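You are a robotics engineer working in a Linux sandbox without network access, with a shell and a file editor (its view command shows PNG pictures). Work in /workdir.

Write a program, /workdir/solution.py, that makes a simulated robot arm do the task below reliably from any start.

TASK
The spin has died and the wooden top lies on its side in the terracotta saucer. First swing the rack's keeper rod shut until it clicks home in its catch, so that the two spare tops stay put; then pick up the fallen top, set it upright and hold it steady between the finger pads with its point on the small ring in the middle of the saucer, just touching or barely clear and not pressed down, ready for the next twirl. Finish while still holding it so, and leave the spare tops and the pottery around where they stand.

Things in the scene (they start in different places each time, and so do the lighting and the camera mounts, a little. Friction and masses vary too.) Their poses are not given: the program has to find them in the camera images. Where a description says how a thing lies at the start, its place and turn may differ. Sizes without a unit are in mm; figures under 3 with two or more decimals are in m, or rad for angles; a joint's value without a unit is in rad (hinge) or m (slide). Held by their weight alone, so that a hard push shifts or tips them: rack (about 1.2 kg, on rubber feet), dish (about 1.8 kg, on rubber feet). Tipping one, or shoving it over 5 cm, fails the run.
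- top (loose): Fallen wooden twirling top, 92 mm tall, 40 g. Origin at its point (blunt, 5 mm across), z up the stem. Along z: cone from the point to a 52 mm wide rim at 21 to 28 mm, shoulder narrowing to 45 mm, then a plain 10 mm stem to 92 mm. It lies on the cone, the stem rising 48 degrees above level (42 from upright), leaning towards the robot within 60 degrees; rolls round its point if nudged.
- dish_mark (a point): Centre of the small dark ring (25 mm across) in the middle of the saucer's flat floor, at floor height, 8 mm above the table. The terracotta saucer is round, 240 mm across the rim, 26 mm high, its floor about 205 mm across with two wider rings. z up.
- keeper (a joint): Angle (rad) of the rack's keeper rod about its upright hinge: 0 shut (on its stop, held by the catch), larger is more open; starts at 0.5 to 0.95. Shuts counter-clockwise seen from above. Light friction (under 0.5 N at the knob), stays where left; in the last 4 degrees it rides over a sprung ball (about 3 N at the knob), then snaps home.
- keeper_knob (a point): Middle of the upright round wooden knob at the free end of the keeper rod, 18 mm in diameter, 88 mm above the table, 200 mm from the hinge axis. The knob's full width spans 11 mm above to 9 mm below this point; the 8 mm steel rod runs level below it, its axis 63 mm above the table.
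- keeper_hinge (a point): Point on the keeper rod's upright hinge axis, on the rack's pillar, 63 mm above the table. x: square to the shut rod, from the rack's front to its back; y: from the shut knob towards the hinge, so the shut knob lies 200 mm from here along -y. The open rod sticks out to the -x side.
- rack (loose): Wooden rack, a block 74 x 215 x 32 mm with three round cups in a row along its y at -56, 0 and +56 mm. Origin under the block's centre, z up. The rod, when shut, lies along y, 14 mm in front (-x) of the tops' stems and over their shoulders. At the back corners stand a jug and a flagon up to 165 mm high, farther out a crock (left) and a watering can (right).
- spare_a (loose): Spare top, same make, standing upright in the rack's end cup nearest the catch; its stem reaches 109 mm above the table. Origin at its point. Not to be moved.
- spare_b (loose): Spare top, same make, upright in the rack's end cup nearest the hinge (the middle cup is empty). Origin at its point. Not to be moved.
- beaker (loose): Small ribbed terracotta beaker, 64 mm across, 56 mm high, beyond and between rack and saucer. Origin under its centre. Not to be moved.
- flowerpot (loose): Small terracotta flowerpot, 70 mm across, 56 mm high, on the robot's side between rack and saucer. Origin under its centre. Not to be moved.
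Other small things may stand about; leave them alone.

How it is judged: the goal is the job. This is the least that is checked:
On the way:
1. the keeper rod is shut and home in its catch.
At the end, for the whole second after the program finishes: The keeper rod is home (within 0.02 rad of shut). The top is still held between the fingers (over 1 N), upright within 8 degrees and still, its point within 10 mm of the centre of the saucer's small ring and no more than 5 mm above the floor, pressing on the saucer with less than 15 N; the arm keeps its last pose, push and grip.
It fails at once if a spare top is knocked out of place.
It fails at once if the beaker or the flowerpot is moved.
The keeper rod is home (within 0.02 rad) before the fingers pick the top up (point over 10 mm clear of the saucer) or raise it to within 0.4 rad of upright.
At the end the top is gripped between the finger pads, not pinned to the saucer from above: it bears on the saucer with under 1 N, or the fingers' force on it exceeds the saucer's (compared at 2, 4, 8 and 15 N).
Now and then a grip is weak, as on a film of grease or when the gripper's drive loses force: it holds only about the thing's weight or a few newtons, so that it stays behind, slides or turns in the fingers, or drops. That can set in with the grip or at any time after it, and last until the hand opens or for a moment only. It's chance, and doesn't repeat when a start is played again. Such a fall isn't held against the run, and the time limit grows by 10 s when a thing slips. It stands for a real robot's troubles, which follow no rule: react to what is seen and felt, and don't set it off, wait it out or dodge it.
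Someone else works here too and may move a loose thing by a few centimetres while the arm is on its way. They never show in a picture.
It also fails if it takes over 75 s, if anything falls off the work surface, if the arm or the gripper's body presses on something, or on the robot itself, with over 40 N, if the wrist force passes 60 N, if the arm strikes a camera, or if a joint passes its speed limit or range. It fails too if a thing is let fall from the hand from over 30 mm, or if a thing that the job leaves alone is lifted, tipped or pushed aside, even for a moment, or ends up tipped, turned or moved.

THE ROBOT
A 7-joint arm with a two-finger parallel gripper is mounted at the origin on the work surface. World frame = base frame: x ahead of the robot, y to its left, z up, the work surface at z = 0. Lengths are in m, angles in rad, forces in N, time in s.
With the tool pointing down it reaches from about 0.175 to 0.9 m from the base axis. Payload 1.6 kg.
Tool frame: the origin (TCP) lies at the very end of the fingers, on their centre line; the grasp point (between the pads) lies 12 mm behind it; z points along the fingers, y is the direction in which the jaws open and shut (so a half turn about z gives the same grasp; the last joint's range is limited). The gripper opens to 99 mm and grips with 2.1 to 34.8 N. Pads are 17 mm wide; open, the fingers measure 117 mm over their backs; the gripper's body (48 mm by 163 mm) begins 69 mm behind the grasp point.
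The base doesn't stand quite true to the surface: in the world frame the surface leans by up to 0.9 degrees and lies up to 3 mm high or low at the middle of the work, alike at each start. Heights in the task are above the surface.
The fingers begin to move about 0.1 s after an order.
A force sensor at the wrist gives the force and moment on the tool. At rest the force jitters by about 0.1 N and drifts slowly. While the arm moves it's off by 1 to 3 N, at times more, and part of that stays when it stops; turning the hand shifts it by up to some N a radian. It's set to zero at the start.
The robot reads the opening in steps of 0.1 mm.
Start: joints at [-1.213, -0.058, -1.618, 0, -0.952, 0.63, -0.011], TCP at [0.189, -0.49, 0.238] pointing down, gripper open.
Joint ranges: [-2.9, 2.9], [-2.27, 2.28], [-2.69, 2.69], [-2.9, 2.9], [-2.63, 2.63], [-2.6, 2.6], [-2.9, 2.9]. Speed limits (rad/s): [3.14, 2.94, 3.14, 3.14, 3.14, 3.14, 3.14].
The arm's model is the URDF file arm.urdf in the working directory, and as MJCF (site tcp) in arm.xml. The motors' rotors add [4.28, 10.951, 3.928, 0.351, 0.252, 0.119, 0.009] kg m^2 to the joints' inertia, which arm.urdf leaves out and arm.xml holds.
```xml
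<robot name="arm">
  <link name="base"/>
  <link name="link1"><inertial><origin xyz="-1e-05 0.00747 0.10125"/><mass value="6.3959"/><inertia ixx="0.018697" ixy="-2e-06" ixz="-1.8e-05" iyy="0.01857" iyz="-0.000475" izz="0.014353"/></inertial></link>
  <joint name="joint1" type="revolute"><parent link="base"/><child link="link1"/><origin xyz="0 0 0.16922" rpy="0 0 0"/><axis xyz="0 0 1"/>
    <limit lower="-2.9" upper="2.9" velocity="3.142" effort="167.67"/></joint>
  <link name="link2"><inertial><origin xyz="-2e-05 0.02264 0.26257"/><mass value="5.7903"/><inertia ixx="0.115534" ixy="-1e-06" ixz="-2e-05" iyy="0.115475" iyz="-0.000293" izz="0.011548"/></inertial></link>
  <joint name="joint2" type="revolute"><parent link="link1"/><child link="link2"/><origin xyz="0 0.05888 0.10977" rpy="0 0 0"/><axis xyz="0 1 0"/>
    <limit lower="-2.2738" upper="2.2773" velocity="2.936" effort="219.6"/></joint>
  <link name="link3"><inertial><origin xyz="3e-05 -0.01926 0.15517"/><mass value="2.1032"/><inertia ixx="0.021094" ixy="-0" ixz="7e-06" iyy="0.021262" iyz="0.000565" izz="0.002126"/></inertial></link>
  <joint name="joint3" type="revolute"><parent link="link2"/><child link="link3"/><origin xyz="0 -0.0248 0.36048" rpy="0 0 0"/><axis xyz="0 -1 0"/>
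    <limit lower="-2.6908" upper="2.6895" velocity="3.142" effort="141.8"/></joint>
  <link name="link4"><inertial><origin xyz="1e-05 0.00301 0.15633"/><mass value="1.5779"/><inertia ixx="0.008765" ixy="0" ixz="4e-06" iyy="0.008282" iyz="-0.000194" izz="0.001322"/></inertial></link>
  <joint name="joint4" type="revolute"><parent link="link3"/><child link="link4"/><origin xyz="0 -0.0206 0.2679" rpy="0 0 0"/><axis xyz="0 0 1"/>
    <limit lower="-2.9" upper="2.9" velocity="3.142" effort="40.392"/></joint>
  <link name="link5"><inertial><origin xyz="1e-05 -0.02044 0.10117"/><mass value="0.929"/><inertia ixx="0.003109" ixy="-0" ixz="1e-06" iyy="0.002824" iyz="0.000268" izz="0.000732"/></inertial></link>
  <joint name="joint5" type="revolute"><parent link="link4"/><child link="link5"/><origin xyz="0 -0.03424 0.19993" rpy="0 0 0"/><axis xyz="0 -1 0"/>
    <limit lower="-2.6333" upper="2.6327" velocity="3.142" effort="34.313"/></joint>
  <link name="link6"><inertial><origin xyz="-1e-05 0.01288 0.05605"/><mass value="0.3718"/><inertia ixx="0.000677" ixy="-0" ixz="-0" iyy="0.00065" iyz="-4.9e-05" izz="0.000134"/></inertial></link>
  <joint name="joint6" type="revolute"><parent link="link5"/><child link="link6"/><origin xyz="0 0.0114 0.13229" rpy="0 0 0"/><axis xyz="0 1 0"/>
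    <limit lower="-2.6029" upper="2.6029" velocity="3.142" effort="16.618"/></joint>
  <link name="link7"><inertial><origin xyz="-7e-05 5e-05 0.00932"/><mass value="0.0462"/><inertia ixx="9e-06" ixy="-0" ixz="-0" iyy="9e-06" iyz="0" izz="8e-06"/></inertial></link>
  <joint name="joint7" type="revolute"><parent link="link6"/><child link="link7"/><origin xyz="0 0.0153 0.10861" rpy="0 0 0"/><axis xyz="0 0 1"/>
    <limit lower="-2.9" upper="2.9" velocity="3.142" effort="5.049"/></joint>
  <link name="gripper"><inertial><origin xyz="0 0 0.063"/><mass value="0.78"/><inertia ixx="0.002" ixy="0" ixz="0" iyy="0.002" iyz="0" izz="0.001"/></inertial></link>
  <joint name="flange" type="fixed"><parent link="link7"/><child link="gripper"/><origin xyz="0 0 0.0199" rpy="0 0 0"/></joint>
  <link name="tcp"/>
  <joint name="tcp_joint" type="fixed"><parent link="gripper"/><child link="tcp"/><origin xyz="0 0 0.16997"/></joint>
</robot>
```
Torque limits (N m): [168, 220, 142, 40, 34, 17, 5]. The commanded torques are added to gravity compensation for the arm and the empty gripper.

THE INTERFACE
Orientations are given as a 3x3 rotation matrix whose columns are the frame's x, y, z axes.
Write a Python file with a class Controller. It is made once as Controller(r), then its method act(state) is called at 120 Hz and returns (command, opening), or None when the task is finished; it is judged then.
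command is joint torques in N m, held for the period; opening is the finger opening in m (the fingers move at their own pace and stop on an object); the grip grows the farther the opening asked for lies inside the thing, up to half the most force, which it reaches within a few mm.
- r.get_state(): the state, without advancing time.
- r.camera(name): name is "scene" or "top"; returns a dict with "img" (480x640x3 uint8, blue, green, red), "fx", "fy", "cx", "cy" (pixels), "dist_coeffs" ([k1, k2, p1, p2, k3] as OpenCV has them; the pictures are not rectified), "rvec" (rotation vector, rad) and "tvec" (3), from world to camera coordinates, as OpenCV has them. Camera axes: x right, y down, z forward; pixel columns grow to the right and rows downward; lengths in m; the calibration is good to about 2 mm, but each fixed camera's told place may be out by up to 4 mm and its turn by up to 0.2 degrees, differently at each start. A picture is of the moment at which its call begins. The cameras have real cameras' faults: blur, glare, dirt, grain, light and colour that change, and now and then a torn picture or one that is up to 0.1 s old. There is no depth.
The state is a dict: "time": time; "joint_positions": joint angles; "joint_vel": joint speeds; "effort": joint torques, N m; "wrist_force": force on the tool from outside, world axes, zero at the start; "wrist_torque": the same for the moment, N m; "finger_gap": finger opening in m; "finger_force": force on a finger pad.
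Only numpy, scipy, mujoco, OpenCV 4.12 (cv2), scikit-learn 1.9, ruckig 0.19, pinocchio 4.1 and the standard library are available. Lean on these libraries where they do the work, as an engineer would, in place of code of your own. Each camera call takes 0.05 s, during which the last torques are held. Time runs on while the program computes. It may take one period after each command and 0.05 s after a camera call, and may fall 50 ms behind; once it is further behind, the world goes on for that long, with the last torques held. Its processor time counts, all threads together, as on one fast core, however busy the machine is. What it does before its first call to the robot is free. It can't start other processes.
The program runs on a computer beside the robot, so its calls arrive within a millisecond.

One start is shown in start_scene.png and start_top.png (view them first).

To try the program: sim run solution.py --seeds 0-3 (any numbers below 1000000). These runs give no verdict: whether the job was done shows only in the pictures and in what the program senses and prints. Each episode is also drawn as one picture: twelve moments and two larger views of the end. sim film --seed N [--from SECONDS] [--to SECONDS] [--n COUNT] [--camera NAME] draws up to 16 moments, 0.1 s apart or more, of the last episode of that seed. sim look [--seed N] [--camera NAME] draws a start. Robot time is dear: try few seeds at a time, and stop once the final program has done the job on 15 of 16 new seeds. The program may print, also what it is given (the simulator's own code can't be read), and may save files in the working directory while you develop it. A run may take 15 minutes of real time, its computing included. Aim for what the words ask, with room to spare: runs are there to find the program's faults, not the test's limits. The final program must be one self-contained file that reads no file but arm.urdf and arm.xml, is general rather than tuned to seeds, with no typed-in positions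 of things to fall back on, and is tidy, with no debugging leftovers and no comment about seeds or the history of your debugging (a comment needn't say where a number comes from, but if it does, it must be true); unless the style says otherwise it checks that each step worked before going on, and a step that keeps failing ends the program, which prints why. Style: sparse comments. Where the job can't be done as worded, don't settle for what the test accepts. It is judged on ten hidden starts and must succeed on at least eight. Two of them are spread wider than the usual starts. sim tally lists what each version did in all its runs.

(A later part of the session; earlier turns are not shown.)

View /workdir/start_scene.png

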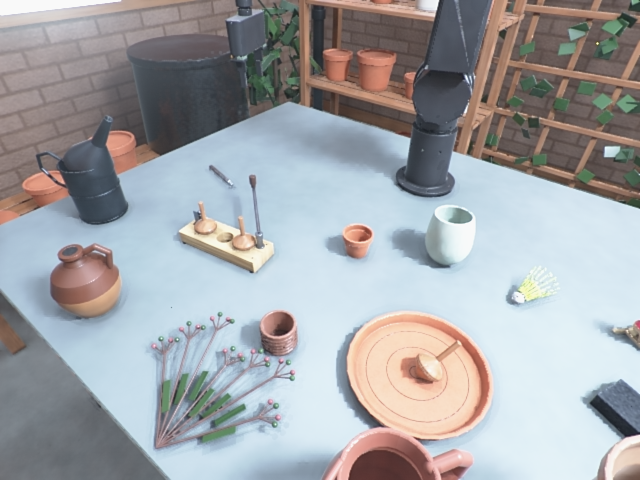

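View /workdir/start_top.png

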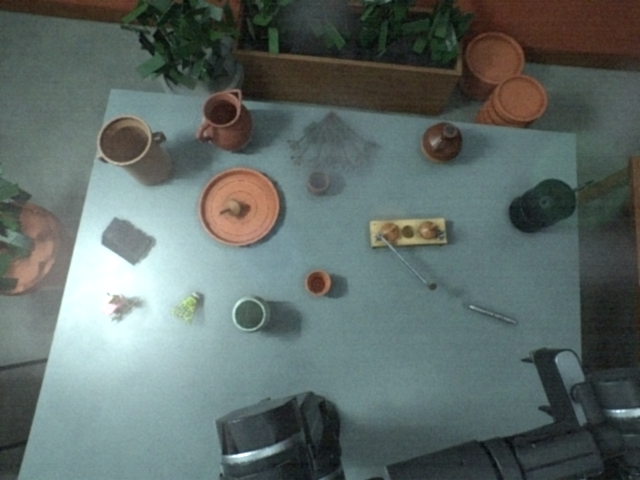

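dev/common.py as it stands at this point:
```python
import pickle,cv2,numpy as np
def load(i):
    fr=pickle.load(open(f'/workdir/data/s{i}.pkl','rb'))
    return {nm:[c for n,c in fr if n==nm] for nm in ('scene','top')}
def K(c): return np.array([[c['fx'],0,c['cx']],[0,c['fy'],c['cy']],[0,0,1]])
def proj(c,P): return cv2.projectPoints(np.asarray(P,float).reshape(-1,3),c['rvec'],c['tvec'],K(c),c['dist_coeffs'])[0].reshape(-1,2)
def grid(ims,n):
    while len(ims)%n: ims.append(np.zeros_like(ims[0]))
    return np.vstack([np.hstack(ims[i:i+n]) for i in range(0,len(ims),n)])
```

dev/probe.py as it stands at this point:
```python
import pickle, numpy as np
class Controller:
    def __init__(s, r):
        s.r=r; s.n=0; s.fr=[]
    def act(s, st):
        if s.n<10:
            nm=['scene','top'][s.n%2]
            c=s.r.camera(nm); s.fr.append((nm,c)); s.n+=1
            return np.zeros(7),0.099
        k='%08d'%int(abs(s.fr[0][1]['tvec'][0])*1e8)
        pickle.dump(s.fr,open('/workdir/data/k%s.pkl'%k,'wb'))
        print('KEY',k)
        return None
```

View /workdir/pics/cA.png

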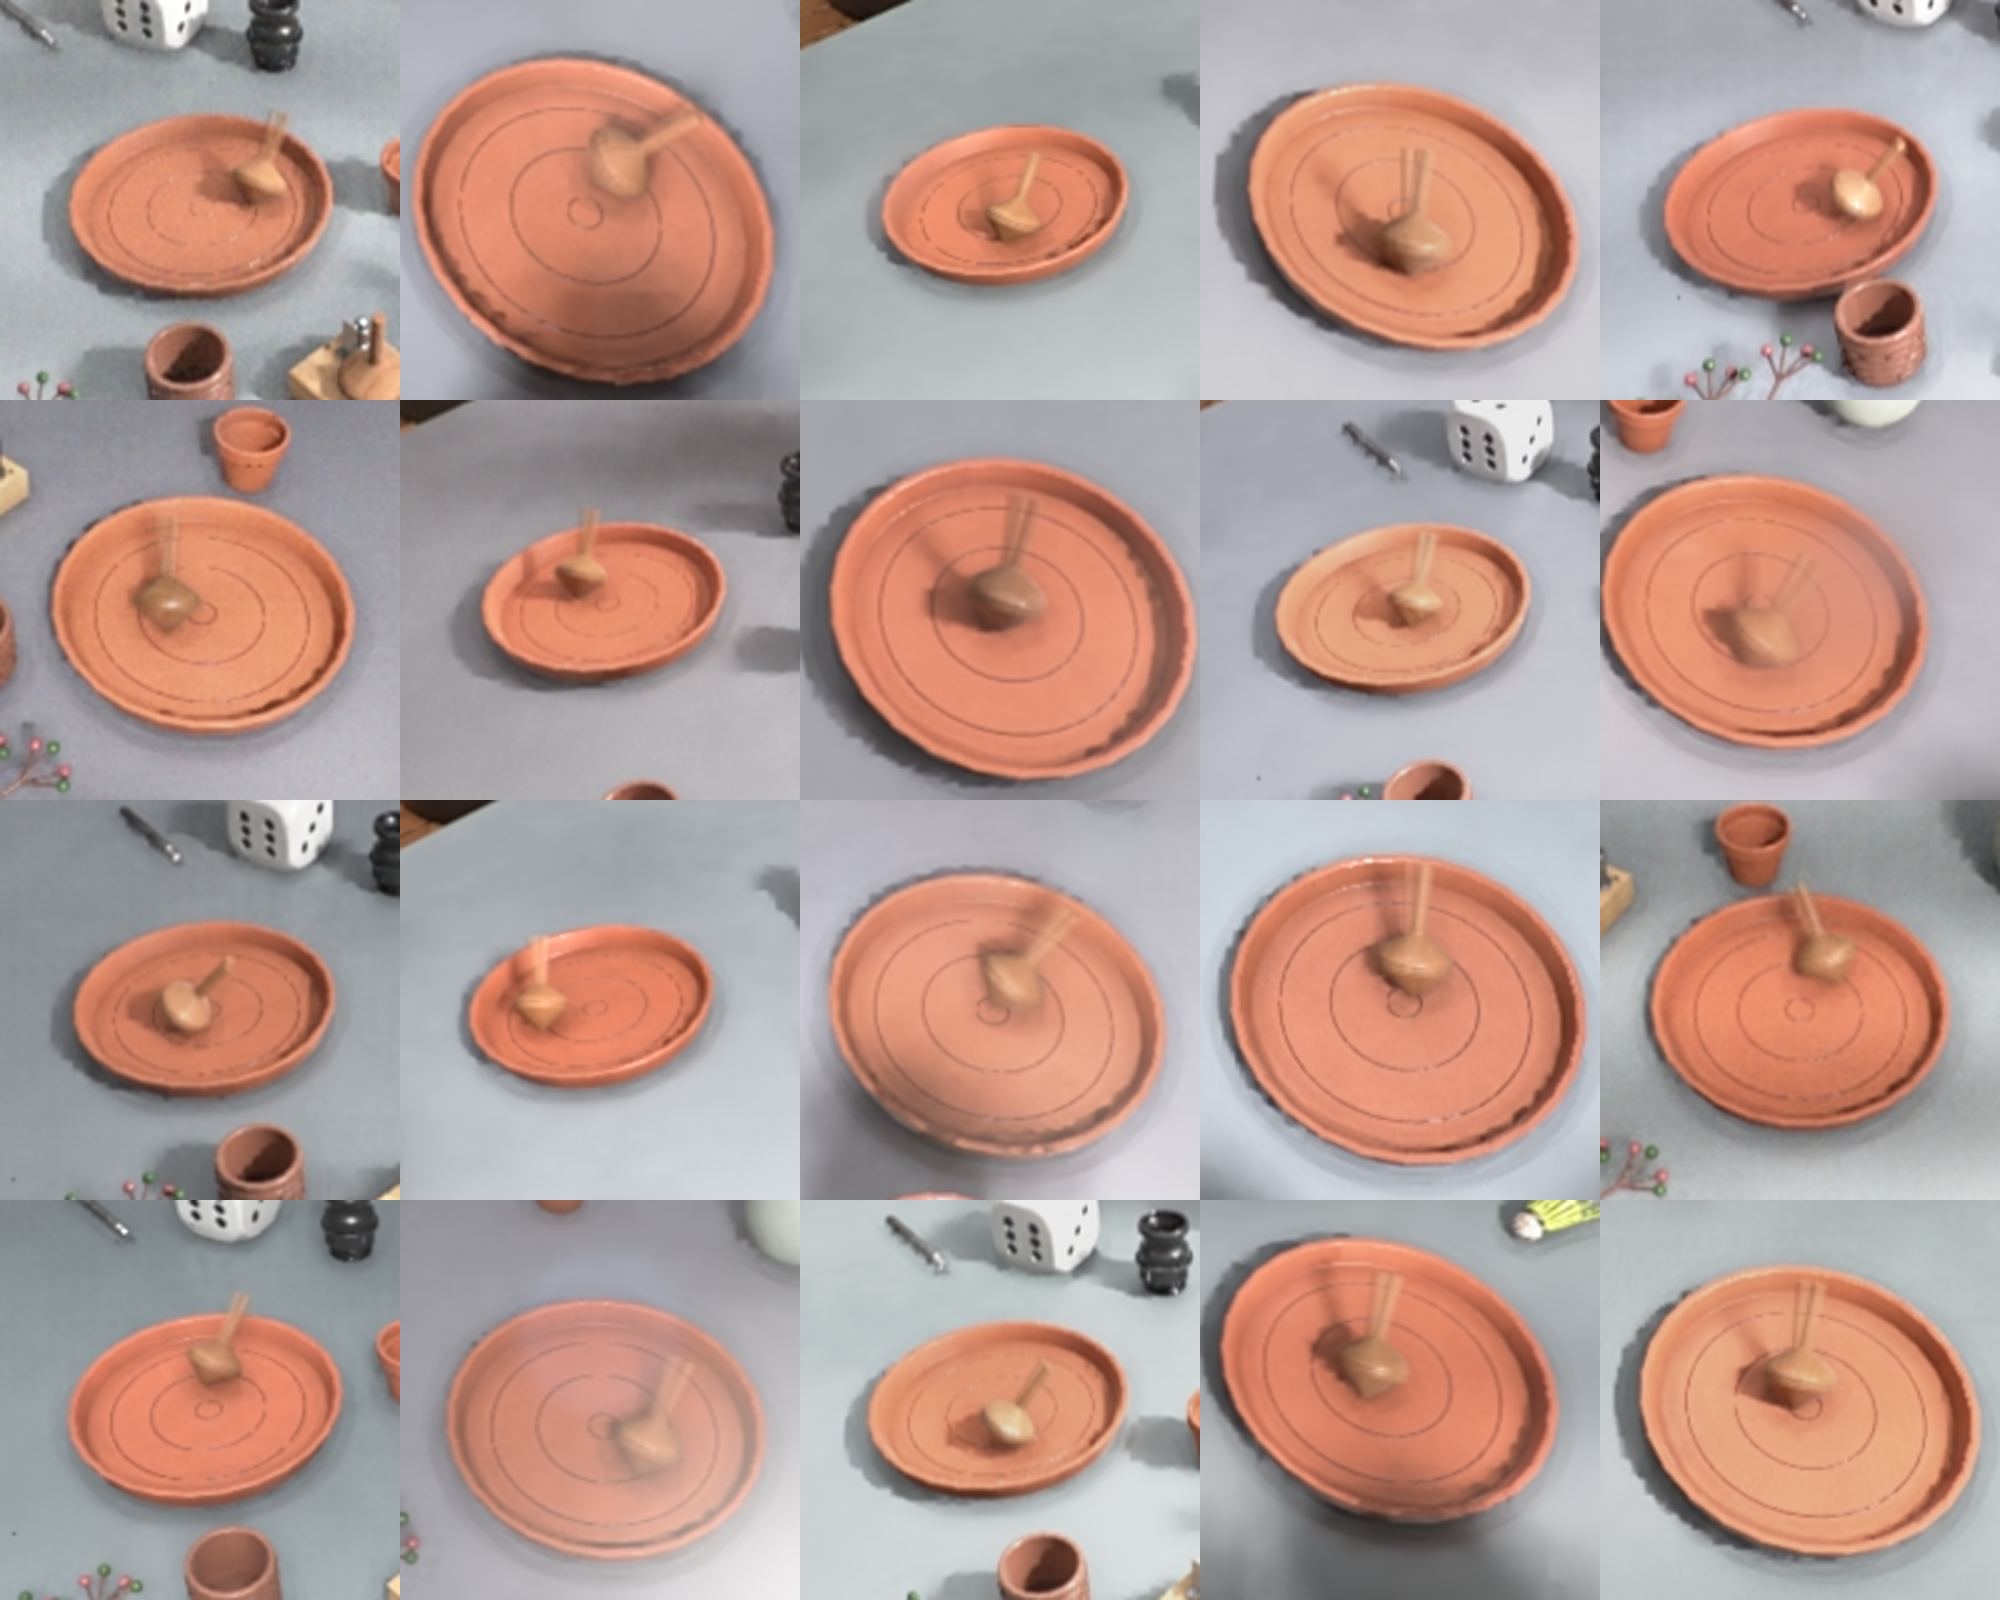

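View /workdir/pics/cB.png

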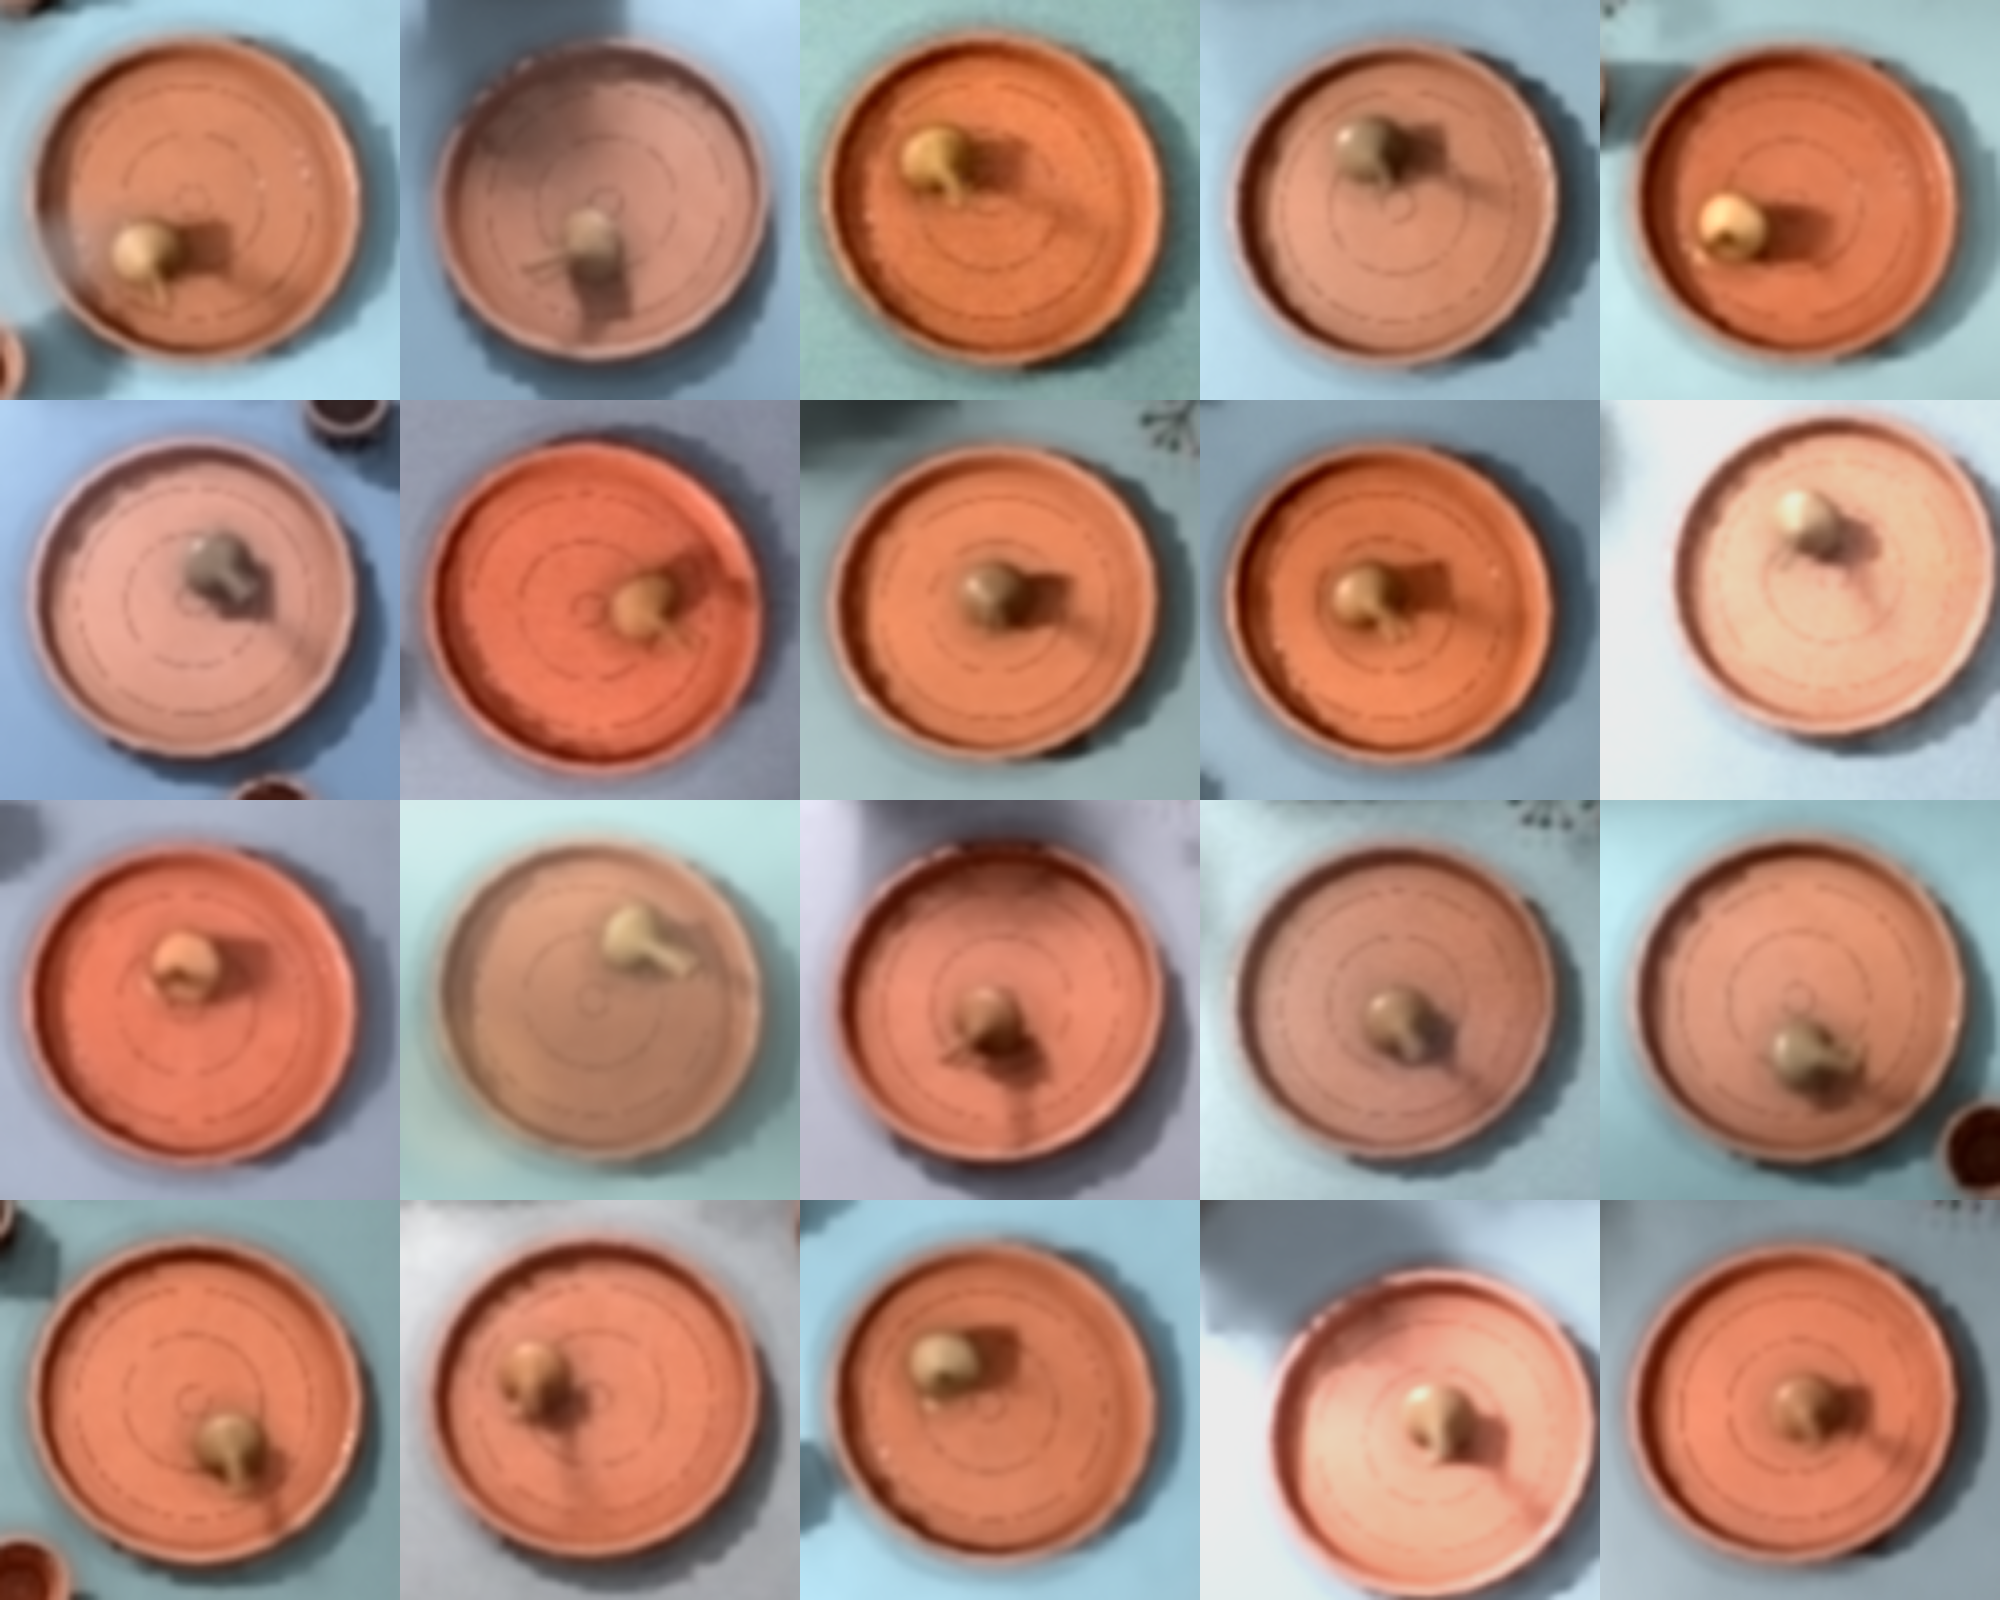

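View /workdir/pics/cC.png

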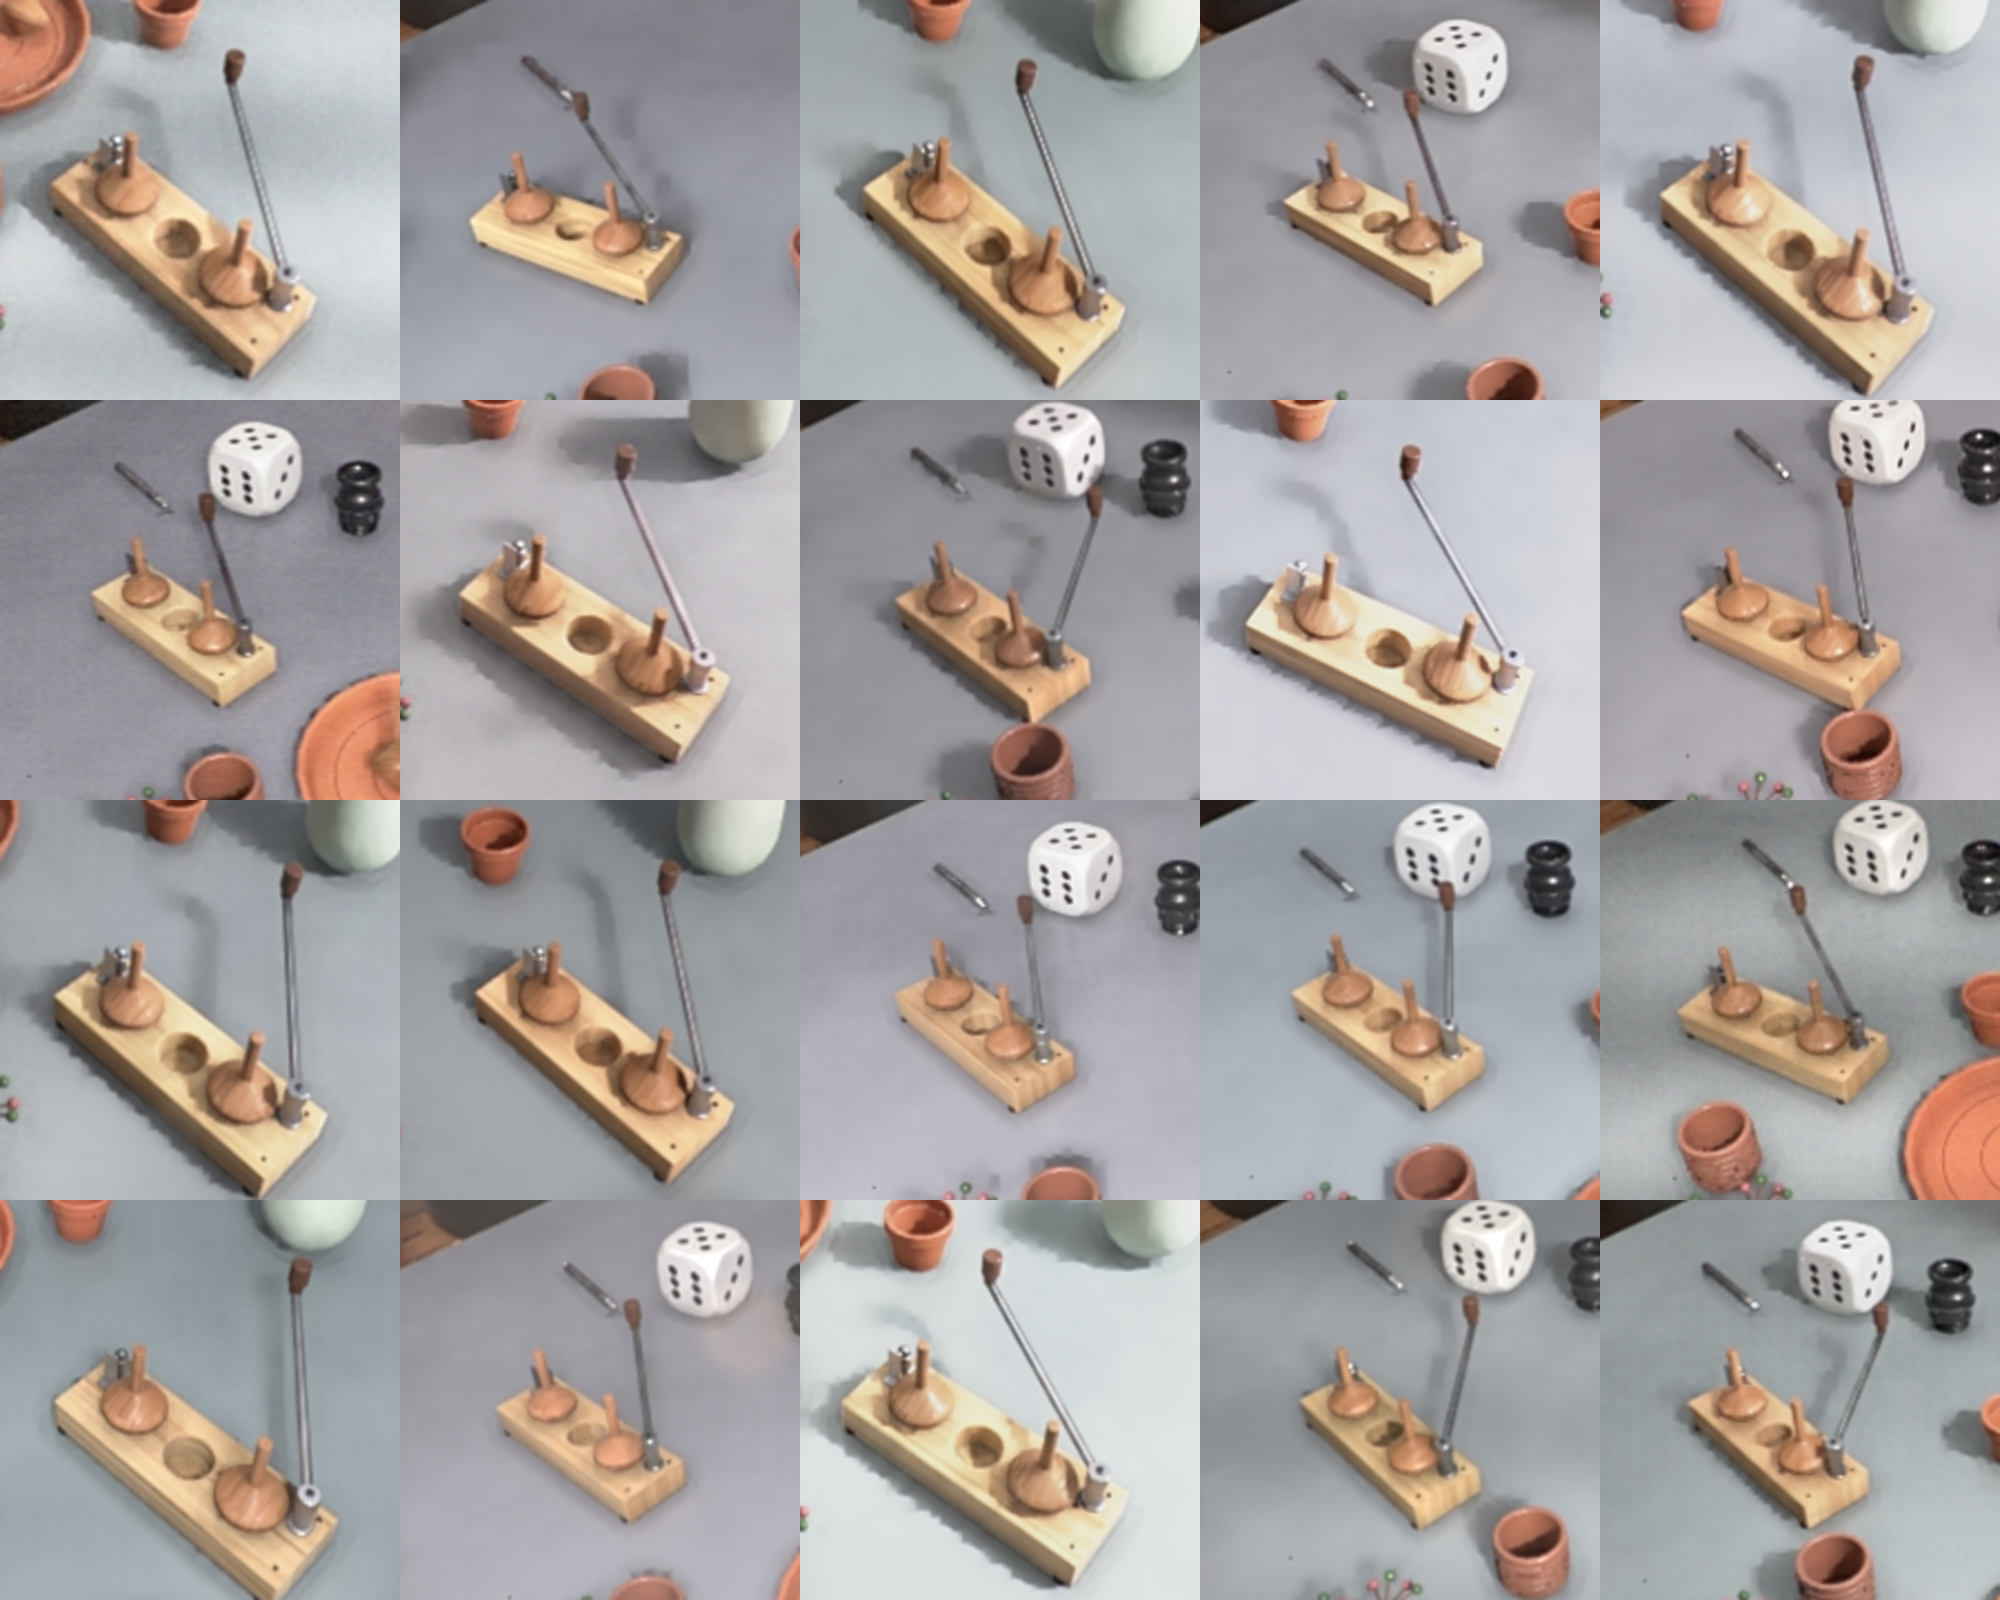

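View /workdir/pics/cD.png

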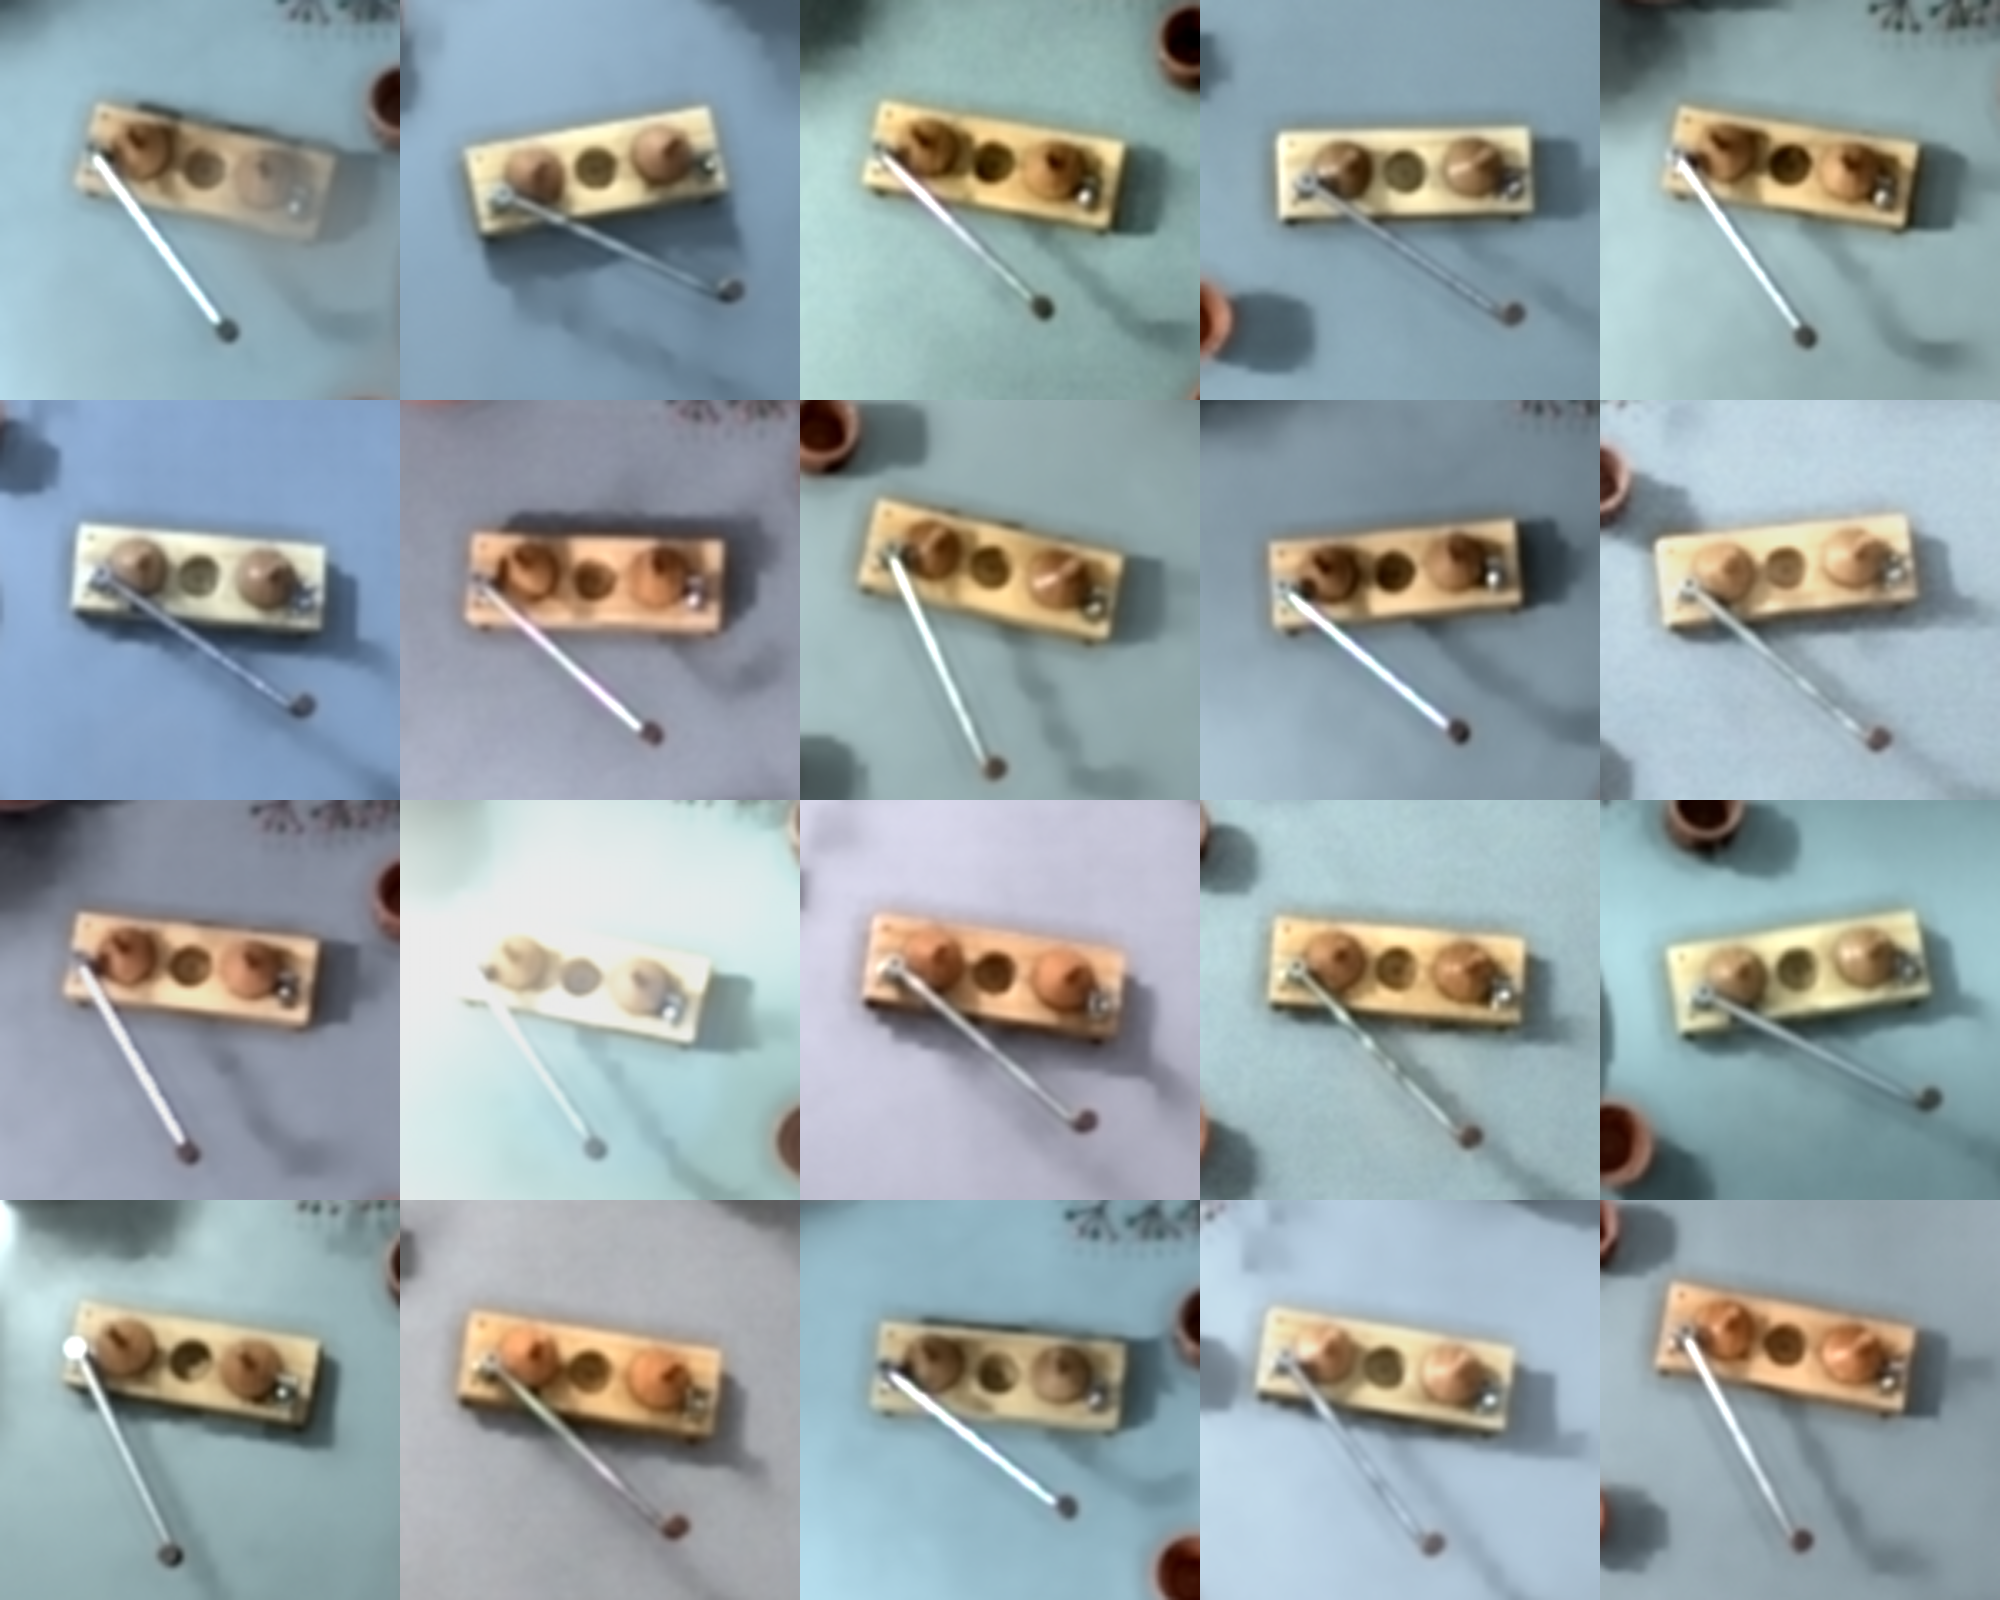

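```bash
cd /workdir; cat > dev/probe2.py <<'E'
import pickle, numpy as np
class Controller:
    def __init__(s, r):
        s.r=r; s.fr=[]; s.t=0; s.q=None
    def act(s, st):
        if s.q is None: s.q=st['joint_positions'].copy()
        if st['time']>=s.t:
            s.t+=0.3
            s.fr.append((st['time'],s.r.camera('scene')))
        if st['time']<11.9: return np.zeros(7),0.099
        k='%08d'%int(abs(s.fr[0][1]['tvec'][0])*1e8)
        pickle.dump(s.fr,open('/workdir/data/k%s.pkl'%k,'wb'))
        print('KEY',k, st['joint_positions']-s.q)
E
sim run dev/probe2.py --seeds 3 | tee /dev/stderr | awk '/^seed.*ran/{s=$2; sub(":","",s)} /KEY/{print "mv data/k"$2".pkl data/long"s".pkl"}' | sh
cd dev; cat > v.py <<'E'
from common import *
fr=pickle.load(open('../data/long3.pkl','rb'))
u=proj(fr[0][1],[.5,.27,.04])[0]
cv2.imwrite('../pics/v.png',grid([cv2.resize(cv2.getRectSubPix(c['img'],(70,70),tuple(u)),(240,240),interpolation=cv2.INTER_CUBIC) for t,c in fr],8))
E
python3 v.py
```

View /workdir/pics/v.png

```text
seed 3: ran (13.2 s)
  peaks (forces smoothed over 0.04 s; joint_speed as a share of its limit): {'wrist_N': 0.04, 'joint_speed': 0.0}
  printed:
    KEY 31402403 [-1.88009694e-05 -9.44196398e-06 -2.63560767e-06 -1.22496257e-06
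     -1.18810355e-05 -2.21321615e-06  2.34359134e-07]
seed 3 drawn, picture: /workdir/pics/film_21_3.png
1 run
```

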